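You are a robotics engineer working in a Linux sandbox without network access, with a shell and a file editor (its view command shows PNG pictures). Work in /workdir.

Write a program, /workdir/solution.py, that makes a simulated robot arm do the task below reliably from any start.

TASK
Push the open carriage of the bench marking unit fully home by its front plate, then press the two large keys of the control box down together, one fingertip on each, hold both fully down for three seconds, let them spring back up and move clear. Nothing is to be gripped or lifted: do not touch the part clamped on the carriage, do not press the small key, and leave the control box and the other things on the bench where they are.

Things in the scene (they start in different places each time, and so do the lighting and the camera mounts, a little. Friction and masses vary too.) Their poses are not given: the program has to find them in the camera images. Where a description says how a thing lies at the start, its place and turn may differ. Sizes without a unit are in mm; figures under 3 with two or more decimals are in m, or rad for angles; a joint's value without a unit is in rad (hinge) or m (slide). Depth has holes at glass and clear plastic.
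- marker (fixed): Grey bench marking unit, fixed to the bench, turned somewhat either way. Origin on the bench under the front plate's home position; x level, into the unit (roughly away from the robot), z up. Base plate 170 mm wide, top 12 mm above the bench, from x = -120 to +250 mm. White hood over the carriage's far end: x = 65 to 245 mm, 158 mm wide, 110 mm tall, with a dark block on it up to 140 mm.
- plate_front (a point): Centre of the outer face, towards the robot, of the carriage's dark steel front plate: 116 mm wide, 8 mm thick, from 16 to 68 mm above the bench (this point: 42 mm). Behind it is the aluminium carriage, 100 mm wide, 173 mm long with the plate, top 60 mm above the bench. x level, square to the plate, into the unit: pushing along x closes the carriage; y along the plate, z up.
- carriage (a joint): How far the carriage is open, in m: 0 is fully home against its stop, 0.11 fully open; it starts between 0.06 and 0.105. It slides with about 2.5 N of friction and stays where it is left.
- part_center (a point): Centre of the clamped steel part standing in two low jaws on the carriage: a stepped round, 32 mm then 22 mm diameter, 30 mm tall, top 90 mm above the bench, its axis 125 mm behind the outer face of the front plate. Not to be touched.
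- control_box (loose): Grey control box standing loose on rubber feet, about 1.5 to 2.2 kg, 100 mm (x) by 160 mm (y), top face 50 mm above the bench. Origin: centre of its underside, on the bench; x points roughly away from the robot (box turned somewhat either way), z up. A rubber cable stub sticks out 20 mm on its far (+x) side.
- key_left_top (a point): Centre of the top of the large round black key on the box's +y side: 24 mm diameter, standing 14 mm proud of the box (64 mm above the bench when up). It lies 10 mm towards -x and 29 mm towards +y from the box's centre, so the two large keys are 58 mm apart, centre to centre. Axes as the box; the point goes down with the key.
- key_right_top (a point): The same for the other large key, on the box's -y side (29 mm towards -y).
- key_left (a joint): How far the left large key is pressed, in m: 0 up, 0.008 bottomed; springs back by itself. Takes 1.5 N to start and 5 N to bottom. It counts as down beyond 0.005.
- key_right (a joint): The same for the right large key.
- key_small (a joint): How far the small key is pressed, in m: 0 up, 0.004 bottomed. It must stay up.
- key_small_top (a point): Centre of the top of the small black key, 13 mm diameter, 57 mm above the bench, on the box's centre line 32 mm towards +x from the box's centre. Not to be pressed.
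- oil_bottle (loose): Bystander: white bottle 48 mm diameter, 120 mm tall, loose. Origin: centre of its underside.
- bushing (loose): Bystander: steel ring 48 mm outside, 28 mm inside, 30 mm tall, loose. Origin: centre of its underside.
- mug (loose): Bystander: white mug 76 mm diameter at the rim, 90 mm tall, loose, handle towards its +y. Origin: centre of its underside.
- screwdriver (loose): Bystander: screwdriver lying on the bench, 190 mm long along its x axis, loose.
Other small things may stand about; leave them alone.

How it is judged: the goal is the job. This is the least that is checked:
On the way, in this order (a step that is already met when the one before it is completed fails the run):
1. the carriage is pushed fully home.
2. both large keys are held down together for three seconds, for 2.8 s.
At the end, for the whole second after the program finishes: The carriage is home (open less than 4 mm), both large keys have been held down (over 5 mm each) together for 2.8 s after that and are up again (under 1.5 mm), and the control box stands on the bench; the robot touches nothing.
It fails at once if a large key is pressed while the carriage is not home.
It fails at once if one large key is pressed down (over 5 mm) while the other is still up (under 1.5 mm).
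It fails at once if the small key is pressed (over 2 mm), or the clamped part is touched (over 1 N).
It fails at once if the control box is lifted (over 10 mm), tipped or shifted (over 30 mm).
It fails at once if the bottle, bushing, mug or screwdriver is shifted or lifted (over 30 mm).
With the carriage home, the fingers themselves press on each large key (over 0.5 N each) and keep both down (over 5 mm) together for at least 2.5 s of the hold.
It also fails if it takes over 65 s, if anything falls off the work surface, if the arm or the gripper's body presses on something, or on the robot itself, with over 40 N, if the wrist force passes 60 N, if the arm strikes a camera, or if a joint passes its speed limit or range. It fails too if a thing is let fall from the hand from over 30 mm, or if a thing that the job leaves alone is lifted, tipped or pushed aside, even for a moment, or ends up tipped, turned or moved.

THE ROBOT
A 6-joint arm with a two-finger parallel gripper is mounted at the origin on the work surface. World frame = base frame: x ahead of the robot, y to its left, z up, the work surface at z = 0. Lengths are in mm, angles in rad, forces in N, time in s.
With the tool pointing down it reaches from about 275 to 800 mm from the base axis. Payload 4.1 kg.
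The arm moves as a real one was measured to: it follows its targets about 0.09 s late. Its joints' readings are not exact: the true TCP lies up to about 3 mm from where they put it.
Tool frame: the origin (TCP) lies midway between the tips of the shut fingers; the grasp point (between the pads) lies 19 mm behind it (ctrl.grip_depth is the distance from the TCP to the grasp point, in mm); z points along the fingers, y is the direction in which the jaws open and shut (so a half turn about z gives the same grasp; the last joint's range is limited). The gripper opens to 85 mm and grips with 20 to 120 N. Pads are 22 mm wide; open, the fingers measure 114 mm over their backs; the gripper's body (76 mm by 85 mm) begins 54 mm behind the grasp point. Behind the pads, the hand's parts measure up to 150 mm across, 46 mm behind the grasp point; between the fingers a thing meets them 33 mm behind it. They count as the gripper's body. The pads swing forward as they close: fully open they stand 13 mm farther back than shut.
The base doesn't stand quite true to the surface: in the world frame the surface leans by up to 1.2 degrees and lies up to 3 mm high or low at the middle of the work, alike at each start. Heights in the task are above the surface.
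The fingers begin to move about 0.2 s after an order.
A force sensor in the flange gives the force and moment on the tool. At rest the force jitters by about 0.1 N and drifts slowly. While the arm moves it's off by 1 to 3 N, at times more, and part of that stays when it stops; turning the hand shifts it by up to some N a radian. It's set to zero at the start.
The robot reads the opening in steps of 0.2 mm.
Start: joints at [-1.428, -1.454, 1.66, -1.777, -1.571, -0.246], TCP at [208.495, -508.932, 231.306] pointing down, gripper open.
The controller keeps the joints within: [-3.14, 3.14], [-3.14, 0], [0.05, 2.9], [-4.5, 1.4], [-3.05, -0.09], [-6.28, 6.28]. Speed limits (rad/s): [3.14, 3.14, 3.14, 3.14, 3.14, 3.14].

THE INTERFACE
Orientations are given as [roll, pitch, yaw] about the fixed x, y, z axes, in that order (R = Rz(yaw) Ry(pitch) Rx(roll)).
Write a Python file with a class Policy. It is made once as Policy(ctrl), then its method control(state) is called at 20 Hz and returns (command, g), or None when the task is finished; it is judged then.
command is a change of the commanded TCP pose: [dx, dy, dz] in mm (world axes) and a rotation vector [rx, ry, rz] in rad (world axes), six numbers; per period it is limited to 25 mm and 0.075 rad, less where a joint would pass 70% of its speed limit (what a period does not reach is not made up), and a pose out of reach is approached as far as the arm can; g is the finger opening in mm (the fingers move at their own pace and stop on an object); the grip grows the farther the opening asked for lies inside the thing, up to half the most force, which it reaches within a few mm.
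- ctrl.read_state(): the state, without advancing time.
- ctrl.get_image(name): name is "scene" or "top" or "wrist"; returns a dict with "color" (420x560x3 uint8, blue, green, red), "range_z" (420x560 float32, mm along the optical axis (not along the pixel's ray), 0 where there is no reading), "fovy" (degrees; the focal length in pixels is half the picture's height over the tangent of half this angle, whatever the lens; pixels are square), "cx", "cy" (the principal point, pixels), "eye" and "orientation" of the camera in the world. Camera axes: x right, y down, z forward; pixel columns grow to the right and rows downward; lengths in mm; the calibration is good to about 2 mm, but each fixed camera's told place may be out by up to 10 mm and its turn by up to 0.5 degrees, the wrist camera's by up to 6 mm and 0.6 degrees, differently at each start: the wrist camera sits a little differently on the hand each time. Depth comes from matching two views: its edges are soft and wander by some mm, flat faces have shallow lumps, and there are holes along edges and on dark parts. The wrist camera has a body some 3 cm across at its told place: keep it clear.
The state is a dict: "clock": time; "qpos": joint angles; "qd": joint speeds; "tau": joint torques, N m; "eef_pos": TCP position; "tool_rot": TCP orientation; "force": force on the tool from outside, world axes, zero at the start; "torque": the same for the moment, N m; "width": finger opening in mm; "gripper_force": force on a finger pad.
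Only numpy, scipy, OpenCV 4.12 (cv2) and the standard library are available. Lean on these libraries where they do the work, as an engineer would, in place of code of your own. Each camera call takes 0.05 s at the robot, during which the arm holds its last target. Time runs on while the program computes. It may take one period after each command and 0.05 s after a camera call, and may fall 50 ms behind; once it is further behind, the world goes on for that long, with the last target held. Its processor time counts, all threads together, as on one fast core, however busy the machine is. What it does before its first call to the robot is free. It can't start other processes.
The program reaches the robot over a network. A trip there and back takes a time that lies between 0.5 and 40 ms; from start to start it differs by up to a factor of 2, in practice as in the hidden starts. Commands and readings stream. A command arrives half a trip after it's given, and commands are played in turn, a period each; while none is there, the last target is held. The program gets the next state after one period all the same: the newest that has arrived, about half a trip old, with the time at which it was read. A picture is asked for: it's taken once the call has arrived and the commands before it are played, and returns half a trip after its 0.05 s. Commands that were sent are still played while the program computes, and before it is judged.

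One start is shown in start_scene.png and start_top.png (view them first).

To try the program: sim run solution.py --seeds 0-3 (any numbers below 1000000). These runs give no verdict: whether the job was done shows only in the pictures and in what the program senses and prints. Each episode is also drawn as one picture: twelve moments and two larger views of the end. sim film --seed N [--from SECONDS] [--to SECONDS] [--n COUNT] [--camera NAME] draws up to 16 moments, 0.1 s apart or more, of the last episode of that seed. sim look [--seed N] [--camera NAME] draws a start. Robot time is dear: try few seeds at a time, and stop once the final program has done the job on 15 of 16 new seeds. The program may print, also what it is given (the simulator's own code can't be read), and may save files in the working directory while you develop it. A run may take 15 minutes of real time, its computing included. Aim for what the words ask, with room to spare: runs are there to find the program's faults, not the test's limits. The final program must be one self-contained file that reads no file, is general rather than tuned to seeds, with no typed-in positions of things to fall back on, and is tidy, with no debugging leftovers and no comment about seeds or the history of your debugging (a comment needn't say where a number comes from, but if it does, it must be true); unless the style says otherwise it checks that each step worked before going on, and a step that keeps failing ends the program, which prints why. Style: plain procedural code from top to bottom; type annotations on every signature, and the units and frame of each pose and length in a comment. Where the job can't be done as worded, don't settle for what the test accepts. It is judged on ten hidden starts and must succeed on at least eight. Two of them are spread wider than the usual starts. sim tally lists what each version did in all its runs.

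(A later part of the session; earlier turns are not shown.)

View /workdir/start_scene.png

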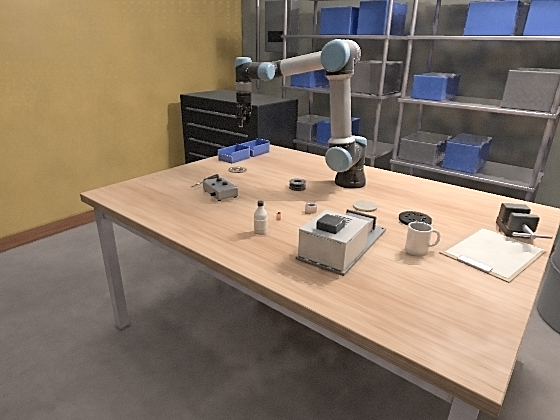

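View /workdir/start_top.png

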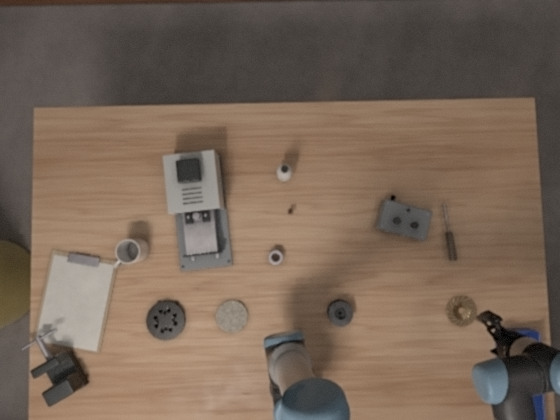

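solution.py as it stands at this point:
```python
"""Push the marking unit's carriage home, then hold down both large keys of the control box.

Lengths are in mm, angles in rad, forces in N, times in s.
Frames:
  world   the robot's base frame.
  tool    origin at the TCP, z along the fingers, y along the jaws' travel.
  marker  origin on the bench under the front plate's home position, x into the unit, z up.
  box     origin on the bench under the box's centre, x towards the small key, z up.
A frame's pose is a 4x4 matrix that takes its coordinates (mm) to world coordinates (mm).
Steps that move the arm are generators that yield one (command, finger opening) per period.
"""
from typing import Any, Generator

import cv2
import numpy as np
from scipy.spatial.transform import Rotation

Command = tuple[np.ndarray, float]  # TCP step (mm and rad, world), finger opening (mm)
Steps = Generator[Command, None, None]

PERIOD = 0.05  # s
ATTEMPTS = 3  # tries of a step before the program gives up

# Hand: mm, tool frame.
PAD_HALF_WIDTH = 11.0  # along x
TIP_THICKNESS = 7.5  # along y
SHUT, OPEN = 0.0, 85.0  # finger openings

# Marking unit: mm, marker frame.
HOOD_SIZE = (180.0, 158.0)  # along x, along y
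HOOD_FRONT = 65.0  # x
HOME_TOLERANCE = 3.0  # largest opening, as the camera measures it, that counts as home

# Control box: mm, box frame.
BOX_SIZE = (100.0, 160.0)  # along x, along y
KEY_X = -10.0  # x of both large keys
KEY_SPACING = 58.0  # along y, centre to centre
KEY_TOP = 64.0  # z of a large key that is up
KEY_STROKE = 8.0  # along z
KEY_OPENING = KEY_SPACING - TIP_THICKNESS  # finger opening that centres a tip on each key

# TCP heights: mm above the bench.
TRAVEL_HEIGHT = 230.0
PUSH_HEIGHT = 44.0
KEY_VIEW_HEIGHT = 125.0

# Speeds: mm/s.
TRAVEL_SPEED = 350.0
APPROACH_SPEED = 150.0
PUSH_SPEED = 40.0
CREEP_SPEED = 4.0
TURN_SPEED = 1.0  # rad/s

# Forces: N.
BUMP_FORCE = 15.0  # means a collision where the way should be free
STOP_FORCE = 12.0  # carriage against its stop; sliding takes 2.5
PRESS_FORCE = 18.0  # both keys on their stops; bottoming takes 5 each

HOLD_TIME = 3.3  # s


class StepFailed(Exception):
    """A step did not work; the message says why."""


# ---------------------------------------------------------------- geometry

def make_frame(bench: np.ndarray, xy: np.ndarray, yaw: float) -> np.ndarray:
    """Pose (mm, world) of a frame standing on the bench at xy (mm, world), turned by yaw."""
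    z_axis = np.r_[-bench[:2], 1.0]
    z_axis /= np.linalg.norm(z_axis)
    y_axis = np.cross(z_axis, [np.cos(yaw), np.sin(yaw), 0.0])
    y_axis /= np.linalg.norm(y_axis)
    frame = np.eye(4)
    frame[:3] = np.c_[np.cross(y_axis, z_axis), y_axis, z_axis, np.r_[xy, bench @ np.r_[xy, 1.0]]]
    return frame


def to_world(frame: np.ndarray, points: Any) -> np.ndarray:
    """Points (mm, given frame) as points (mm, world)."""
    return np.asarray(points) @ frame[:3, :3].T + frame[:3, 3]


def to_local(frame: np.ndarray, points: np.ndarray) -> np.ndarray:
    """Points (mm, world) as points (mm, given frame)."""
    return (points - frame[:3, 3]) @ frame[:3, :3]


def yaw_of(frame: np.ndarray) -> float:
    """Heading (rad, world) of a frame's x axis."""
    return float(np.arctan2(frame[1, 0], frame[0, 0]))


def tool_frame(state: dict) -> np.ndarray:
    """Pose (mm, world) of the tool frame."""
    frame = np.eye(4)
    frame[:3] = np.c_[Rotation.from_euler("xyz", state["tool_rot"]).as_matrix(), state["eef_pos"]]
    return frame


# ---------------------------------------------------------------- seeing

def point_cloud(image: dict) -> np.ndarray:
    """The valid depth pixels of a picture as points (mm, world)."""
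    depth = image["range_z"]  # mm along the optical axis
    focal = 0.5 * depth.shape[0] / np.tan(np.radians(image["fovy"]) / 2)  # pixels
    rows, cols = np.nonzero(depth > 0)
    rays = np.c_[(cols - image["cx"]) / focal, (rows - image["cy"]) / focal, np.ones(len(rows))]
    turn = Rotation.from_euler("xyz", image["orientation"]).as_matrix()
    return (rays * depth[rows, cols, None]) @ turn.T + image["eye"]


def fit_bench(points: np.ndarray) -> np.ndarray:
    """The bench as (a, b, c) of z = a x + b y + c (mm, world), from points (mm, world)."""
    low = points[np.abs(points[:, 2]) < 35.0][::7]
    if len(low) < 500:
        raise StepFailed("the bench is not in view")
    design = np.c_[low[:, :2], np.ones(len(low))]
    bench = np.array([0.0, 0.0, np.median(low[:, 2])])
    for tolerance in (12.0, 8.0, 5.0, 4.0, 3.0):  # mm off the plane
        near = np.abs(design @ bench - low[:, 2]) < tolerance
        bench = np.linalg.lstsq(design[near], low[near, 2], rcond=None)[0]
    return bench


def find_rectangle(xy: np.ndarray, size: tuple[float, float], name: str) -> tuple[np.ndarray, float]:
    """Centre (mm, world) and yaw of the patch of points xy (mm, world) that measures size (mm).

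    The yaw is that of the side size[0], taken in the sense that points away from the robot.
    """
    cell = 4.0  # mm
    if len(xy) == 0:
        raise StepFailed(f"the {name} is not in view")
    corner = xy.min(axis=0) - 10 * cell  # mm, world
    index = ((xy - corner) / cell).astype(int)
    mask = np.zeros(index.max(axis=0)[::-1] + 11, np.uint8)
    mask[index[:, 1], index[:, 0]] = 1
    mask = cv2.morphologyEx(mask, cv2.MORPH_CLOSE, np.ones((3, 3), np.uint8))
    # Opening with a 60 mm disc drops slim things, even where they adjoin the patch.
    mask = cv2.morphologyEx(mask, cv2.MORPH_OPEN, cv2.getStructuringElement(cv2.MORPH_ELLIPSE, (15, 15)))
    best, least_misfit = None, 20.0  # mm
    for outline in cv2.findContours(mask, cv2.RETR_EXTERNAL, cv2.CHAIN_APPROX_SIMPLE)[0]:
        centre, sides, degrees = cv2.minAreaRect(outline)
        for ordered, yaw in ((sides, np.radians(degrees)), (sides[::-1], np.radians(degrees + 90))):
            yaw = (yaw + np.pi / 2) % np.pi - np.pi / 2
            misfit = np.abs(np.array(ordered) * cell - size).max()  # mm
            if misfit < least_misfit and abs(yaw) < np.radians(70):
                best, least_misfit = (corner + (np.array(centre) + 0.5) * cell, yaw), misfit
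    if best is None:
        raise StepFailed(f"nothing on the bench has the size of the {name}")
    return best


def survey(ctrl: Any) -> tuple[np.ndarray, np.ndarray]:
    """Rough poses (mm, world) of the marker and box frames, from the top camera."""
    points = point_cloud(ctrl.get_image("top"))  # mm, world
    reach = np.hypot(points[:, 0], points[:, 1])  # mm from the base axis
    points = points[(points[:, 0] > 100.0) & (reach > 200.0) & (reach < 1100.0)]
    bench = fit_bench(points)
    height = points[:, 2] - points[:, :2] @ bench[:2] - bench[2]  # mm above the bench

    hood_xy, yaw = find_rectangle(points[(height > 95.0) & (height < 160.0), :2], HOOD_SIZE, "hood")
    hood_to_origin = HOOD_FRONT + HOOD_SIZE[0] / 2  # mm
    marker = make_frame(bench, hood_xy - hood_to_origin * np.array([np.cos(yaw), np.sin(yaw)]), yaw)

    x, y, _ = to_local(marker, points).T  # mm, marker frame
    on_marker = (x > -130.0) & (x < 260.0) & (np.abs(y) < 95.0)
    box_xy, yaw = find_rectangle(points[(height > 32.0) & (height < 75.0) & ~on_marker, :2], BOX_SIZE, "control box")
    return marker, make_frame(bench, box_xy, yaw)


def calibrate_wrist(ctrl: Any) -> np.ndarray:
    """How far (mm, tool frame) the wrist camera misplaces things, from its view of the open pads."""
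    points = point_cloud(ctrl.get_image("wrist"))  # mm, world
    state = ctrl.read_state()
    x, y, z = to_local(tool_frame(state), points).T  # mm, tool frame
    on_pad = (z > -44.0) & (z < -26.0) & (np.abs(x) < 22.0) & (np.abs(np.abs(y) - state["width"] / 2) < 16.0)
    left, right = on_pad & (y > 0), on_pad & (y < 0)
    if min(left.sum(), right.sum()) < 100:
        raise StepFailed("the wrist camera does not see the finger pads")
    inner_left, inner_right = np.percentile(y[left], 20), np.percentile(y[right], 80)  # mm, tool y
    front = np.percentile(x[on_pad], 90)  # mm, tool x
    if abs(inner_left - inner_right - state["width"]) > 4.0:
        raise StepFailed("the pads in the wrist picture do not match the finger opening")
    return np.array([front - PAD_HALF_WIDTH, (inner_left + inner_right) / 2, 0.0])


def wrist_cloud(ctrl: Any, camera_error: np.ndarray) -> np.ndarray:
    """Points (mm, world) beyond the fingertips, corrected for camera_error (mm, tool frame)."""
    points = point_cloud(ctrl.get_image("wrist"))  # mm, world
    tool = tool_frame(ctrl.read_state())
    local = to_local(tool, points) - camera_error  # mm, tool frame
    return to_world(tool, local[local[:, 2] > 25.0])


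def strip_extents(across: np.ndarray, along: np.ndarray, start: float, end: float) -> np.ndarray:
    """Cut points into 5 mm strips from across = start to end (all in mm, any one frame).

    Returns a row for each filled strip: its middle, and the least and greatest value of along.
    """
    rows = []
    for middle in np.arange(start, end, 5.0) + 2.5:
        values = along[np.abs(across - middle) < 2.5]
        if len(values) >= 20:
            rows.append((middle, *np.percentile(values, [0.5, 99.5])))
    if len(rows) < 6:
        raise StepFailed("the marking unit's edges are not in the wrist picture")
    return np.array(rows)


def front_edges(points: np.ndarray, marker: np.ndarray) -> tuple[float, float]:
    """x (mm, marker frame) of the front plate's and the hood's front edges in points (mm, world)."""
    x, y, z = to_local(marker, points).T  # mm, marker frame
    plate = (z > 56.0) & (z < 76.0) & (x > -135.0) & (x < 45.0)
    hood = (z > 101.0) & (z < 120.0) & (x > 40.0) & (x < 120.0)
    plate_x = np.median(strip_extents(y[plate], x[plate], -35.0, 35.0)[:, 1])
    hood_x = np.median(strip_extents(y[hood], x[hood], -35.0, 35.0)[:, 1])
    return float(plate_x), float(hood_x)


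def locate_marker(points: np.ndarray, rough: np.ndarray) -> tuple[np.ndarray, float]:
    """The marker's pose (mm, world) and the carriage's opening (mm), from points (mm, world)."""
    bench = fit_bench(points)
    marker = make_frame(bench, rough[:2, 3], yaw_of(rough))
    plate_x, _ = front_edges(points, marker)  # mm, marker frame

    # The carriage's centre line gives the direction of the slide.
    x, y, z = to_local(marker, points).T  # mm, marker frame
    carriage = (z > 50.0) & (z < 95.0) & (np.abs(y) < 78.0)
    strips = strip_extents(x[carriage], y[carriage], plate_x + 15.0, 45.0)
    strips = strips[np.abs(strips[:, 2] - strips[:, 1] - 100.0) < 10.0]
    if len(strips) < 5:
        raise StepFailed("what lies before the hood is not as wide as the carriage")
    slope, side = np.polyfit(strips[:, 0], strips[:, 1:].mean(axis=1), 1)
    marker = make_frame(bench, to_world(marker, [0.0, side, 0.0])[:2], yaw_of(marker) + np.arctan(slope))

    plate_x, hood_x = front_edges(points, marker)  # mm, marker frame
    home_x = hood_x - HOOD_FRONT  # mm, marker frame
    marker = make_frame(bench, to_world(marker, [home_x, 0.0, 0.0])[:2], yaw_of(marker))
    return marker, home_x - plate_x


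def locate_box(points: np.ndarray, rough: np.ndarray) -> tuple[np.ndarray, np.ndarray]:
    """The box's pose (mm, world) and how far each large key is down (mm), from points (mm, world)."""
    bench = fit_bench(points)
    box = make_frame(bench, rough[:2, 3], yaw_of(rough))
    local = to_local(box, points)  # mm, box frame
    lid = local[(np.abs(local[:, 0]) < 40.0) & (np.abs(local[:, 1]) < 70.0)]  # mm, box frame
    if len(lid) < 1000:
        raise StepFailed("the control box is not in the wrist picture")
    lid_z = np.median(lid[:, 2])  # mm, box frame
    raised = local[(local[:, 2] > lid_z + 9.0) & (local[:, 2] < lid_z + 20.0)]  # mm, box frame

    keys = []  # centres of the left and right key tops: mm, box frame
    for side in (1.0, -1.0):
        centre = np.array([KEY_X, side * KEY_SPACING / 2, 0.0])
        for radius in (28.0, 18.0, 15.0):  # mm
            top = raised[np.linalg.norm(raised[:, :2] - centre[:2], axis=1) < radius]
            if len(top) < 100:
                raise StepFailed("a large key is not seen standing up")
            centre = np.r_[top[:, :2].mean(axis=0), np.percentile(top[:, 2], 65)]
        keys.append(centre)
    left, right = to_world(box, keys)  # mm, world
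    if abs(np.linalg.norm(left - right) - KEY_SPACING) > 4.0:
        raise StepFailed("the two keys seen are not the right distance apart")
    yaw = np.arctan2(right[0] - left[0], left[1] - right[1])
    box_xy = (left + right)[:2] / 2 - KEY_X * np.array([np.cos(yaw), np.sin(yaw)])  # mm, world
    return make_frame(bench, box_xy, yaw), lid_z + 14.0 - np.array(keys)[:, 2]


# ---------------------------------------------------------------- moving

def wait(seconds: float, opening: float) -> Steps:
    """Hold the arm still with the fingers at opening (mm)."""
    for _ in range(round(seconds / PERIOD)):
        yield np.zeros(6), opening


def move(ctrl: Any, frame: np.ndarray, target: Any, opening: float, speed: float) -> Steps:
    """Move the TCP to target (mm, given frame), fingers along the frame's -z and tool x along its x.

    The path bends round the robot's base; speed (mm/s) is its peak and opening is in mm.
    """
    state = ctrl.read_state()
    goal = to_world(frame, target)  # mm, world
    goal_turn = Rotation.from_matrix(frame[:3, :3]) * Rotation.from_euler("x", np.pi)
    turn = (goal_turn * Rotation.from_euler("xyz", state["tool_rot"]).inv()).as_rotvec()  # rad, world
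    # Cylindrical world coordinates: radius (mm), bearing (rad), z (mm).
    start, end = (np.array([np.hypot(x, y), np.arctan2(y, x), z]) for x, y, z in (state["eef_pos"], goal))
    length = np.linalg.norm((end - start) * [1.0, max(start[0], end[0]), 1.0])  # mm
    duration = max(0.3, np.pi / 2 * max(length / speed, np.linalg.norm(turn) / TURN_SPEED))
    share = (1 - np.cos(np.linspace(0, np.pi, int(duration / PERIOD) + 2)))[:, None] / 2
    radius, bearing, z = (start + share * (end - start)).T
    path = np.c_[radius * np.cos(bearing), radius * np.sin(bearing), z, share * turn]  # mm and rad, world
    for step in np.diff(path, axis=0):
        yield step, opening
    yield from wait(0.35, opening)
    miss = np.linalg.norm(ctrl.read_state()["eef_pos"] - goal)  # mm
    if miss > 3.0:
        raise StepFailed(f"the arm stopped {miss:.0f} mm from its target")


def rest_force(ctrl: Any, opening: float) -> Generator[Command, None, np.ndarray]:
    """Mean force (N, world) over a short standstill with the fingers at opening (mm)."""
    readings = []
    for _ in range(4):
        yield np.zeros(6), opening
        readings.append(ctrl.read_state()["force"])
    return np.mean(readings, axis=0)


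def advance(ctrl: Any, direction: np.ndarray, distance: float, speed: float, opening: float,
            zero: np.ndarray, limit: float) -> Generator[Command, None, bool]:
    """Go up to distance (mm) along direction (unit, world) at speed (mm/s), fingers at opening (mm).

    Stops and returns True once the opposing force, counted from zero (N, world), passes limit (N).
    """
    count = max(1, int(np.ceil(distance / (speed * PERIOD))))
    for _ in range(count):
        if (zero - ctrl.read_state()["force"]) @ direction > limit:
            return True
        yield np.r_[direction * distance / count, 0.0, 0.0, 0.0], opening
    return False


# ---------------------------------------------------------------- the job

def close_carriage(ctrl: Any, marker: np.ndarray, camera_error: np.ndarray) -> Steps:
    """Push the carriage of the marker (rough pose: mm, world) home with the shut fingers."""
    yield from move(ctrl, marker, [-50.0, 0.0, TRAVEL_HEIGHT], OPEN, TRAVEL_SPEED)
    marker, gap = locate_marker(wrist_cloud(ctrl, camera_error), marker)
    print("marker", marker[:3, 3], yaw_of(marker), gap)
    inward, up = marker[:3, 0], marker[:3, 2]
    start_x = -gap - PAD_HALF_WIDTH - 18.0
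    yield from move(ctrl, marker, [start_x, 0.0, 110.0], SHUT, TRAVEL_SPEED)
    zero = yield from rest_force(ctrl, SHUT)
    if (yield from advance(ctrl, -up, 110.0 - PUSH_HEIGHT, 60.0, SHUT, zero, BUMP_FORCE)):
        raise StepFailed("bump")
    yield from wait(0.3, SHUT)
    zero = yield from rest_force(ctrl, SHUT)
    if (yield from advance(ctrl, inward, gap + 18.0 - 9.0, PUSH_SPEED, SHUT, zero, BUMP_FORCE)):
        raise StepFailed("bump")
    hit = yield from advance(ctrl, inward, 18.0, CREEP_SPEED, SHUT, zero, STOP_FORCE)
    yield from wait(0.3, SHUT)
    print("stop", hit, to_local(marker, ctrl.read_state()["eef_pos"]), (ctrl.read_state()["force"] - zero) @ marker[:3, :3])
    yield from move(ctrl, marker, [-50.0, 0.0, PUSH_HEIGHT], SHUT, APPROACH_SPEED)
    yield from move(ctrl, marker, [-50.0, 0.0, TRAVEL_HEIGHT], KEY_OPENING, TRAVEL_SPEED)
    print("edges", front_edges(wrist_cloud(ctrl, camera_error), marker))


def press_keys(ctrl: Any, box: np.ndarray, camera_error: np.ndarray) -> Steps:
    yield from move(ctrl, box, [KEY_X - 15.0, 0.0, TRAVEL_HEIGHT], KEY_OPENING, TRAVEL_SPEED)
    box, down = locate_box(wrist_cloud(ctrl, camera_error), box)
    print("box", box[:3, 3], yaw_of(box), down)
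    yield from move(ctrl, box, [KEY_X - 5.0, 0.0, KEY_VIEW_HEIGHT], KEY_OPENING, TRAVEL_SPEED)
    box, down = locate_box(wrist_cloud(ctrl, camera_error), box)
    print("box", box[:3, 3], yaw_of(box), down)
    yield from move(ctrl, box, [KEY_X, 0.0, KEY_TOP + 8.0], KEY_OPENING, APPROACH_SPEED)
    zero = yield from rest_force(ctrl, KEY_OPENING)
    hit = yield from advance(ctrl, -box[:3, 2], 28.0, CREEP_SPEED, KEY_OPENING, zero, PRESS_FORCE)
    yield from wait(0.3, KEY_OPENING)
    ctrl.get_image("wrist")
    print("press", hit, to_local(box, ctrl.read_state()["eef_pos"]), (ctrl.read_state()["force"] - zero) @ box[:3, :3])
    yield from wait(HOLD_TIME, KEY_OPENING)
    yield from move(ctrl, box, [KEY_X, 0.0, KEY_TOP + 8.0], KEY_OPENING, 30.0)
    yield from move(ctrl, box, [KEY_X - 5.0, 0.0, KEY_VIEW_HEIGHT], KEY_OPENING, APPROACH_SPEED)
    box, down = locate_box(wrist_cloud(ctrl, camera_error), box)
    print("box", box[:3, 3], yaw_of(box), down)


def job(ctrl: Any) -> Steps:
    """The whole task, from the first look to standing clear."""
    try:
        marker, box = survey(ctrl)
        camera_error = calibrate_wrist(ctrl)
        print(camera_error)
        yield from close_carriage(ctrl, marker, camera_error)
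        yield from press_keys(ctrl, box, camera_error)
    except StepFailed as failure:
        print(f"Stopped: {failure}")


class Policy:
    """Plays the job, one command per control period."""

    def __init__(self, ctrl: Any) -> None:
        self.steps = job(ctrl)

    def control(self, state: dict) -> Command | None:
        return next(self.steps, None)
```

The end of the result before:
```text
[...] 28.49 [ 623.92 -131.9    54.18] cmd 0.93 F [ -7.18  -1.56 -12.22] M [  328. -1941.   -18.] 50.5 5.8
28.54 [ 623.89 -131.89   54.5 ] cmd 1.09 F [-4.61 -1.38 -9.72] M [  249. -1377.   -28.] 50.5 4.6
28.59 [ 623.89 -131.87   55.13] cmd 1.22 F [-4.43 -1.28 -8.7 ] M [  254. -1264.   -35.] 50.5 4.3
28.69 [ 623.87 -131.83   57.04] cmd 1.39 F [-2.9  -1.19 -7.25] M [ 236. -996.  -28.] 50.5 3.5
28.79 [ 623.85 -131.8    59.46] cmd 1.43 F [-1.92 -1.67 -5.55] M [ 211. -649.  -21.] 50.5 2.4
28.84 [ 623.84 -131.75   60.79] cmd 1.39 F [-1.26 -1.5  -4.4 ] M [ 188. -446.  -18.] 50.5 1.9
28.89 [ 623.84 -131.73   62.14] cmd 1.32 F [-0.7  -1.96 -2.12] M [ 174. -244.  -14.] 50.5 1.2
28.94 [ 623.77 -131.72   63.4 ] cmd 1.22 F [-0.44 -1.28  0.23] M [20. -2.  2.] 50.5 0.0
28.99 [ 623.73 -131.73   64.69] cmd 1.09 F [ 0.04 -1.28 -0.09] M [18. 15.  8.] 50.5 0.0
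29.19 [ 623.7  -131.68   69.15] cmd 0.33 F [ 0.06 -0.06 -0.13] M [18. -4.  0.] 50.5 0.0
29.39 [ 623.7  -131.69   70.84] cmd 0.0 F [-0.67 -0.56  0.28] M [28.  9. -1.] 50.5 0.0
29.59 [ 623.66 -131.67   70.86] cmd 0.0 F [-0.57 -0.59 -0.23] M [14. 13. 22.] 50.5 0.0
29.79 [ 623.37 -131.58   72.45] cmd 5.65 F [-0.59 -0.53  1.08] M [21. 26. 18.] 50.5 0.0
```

```bash
cd /workdir; python3 - <<'E'
s=open('solution.py').read()
s=s.replace('''    yield from wait(HOLD_TIME, KEY_OPENING)
''','''    a=0
    for k in [1]*3+[-1]*7+[1]*4:
        yield np.r_[0,0,0,box[:3,0]*.003*k],KEY_OPENING
        a+=.003*k;L=[]
        for _ in range(8):
            yield np.zeros(6),KEY_OPENING
            L.append(round(ctrl.read_state()['gripper_force'],2))
        st=ctrl.read_state();F=(st['force']-zero)@box[:3,:3];M=(st['torque']-zt)@box[:3,:3]
        print(round(a,3),L,F.round(1),M.round(2),round(M[0]-.285*F[1],2))
''').replace("    hit = yield from advance(ctrl, -box","    zt=ctrl.read_state()['torque']\n    hit = yield from advance(ctrl, -box")
open('dev/logged.py','w').write(s+open('dev/tail.py').read())
E
sim run dev/logged.py --seeds 2-3
```

```text
seed 2: ran (35.01 s, 0.36 s of it while the program computed)
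  peaks (forces smoothed over 0.04 s; joint_speed as a share of its limit): {'wrist_N': 27.04, 'joint_speed': 0.28}
  printed:
    [-4.29348044  0.88724878  0.        ]
    marker [538.8214423  217.84705027  -2.63543115] -0.15792275012167137 101.51762524279857
    stop True [-11.14177386   0.28732589  44.03207448] [-17.91467906  -2.66131687  12.65793283]
    edges (0.0876089927264266, 65.07430716317351)
    box [ 6.33011681e+02 -1.34331903e+02 -2.55671872e-02] -0.19165743321118506 [0.23538605 0.31859   ]
    box [ 6.33735200e+02 -1.34413160e+02  1.89179744e-01] -0.18494617794416826 [-0.02723522  0.07535893]
    press True [-9.80795016e+00  2.09708552e-02  5.36964360e+01] [-11.23413497   0.72704524  21.49496697]
    0.003 [10.06, 10.12, 10.1, 10.09, 10.09, 10.09, 10.08, 10.09] [-11.2   1.3  20.8] [ 0.62  3.03 -0.  ] 0.26
    0.006 [10.04, 10.09, 10.07, 10.06, 10.06, 10.05, 10.05, 10.05] [-11.2   1.3  21. ] [0.52 3.04 0.02] 0.15
    0.009 [10.01, 10.06, 10.04, 10.03, 10.03, 10.02, 10.03, 10.02] [-10.9   1.6  21. ] [0.39 3.03 0.03] -0.07
    0.006 [10.13, 10.08, 10.09, 10.1, 10.1, 10.1, 10.1, 10.1] [-11.    1.4  20.9] [0.58 3.08 0.02] 0.19
    0.003 [10.15, 10.1, 10.12, 10.13, 10.13, 10.13, 10.13, 10.13] [-11.5   0.9  20.8] [0.71 3.08 0.  ] 0.44
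    0.0 [10.18, 10.14, 10.21, 10.22, 10.22, 10.22, 10.22, 10.22] [-11.6   0.9  21.1] [0.84 3.09 0.  ] 0.59
    -0.003 [10.48, 10.59, 10.6, 10.6, 10.6, 10.6, 10.6, 10.6] [-11.9   0.8  22. ] [0.83 3.2  0.02] 0.61
    -0.006 [10.95, 11.02, 11.02, 11.02, 11.02, 11.02, 11.02, 11.02] [-12.6   0.7  22.7] [0.85 3.3  0.01] 0.66
    -0.009 [11.28, 11.39, 11.4, 11.4, 11.4, 11.4, 11.4, 11.4] [-12.4   0.4  23.3] [0.85 3.4  0.05] 0.73
    -0.012 [11.74, 11.81, 11.81, 11.81, 11.81, 11.81, 11.81, 11.81] [-12.7   0.5  24.3] [0.86 3.53 0.03] 0.7
    -0.009 [11.46, 11.38, 11.38, 11.38, 11.38, 11.38, 11.38, 11.38] [-12.3   0.2  23.3] [0.77 3.37 0.04] 0.71
    -0.006 [11.04, 10.97, 10.96, 10.96, 10.96, 10.96, 10.96, 10.96] [-12.    0.2  22.6] [0.74 3.24 0.06] 0.68
    -0.003 [10.62, 10.55, 10.54, 10.54, 10.53, 10.54, 10.54, 10.53] [-11.6   0.2  21.4] [0.74 3.12 0.07] 0.69
    -0.0 [10.19, 10.12, 10.11, 10.11, 10.11, 10.11, 10.11, 10.11] [-10.9   0.1  20.6] [0.72 2.99 0.07] 0.69
    box [ 6.33690385e+02 -1.34729721e+02  1.97425525e-01] -0.18926966545095686 [0.05382097 0.03940749]
    log 49527
seed 3: ran (35.06 s, 0.42 s of it while the program computed)
  peaks (forces smoothed over 0.04 s; joint_speed as a share of its limit): {'wrist_N': 28.47, 'joint_speed': 0.29}
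  printed:
    [0.90941694 0.39291908 0.        ]
    marker [ 502.39762306 -202.48759961    5.51181972] 0.30260941024324894 86.4307940229763
    stop True [-10.56761429  -0.41439258  44.08628683] [-17.58873498   1.60742605   8.74674313]
    edges (0.502820746651945, 65.17091951576155)
    box [480.32629527 294.30093633   1.78145699] -0.019382833080962024 [0.10924029 0.2653111 ]
    box [481.23065611 293.46000166   1.47496983] -0.02660255829278416 [0.08028418 0.1146832 ]
    press True [-9.78934411e+00  2.25316944e-02  4.93002783e+01] [-11.06688555  -3.9243231   22.3607006 ]
    0.003 [11.41, 11.69, 11.66, 11.64, 11.64, 11.65, 11.65, 11.65] [-11.4  -4.   23.4] [-1.67  2.97 -0.02] -0.54
    0.006 [11.95, 12.23, 12.11, 12.13, 12.14, 12.14, 12.14, 12.14] [-11.6  -3.6  24.5] [-1.69  3.08 -0.05] -0.65
    0.009 [12.45, 12.72, 12.69, 12.67, 12.67, 12.68, 12.68, 12.68] [-12.1  -4.3  25.3] [-1.76  3.22 -0.04] -0.54
    0.006 [12.46, 12.25, 12.27, 12.24, 12.24, 12.23, 12.23, 12.23] [-12.1  -3.8  24.1] [-1.67  3.15 -0.05] -0.6
    0.003 [11.94, 11.7, 11.73, 11.7, 11.7, 11.69, 11.69, 11.69] [-11.6  -3.7  22.9] [-1.6   3.01 -0.07] -0.56
    0.0 [11.39, 11.16, 11.19, 11.16, 11.16, 11.15, 11.15, 11.15] [-11.   -4.1  21.6] [-1.54  2.87 -0.07] -0.38
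    -0.003 [11.12, 11.11, 11.17, 11.11, 11.11, 11.11, 11.1, 11.1] [-10.8  -4.8  21.7] [-1.45  2.89 -0.07] -0.09
    -0.006 [11.07, 11.07, 11.12, 11.07, 11.06, 11.06, 11.06, 11.06] [-11.4  -4.8  21.4] [-1.34  2.89 -0.12] 0.02
    -0.009 [11.03, 11.03, 11.08, 11.02, 11.02, 11.02, 11.01, 11.01] [-11.1  -5.3  21.2] [-1.24  2.91 -0.09] 0.26
    -0.012 [10.76, 10.86, 11.03, 10.99, 10.98, 10.98, 10.97, 10.97] [-10.4  -5.2  21.4] [-1.15  2.8  -0.  ] 0.34
    -0.009 [10.68, 10.71, 10.67, 10.66, 10.68, 10.68, 10.69, 10.69] [-9.5 -5.  21.1] [-1.2   2.64  0.01] 0.22
    -0.006 [10.72, 10.78, 10.72, 10.71, 10.72, 10.73, 10.73, 10.73] [-9.8 -4.7 21.3] [-1.31  2.63  0.04] 0.02
    -0.003 [10.76, 10.82, 10.76, 10.75, 10.76, 10.77, 10.77, 10.78] [-9.4 -4.5 21.3] [-1.41  2.63  0.05] -0.14
    -0.0 [10.81, 10.87, 10.74, 10.78, 10.79, 10.79, 10.79, 10.8] [-9.1 -3.8 21.5] [-1.46  2.57  0.  ] -0.37
    box [481.34057832 293.34190873   1.48145316] -0.03576860385978627 [0.1159127  0.14505987]
    log 50784
seed 2 drawn, picture: /workdir/pics/film_9_2.png
seed 3 drawn, picture: /workdir/pics/film_9_3.png
2 run
```

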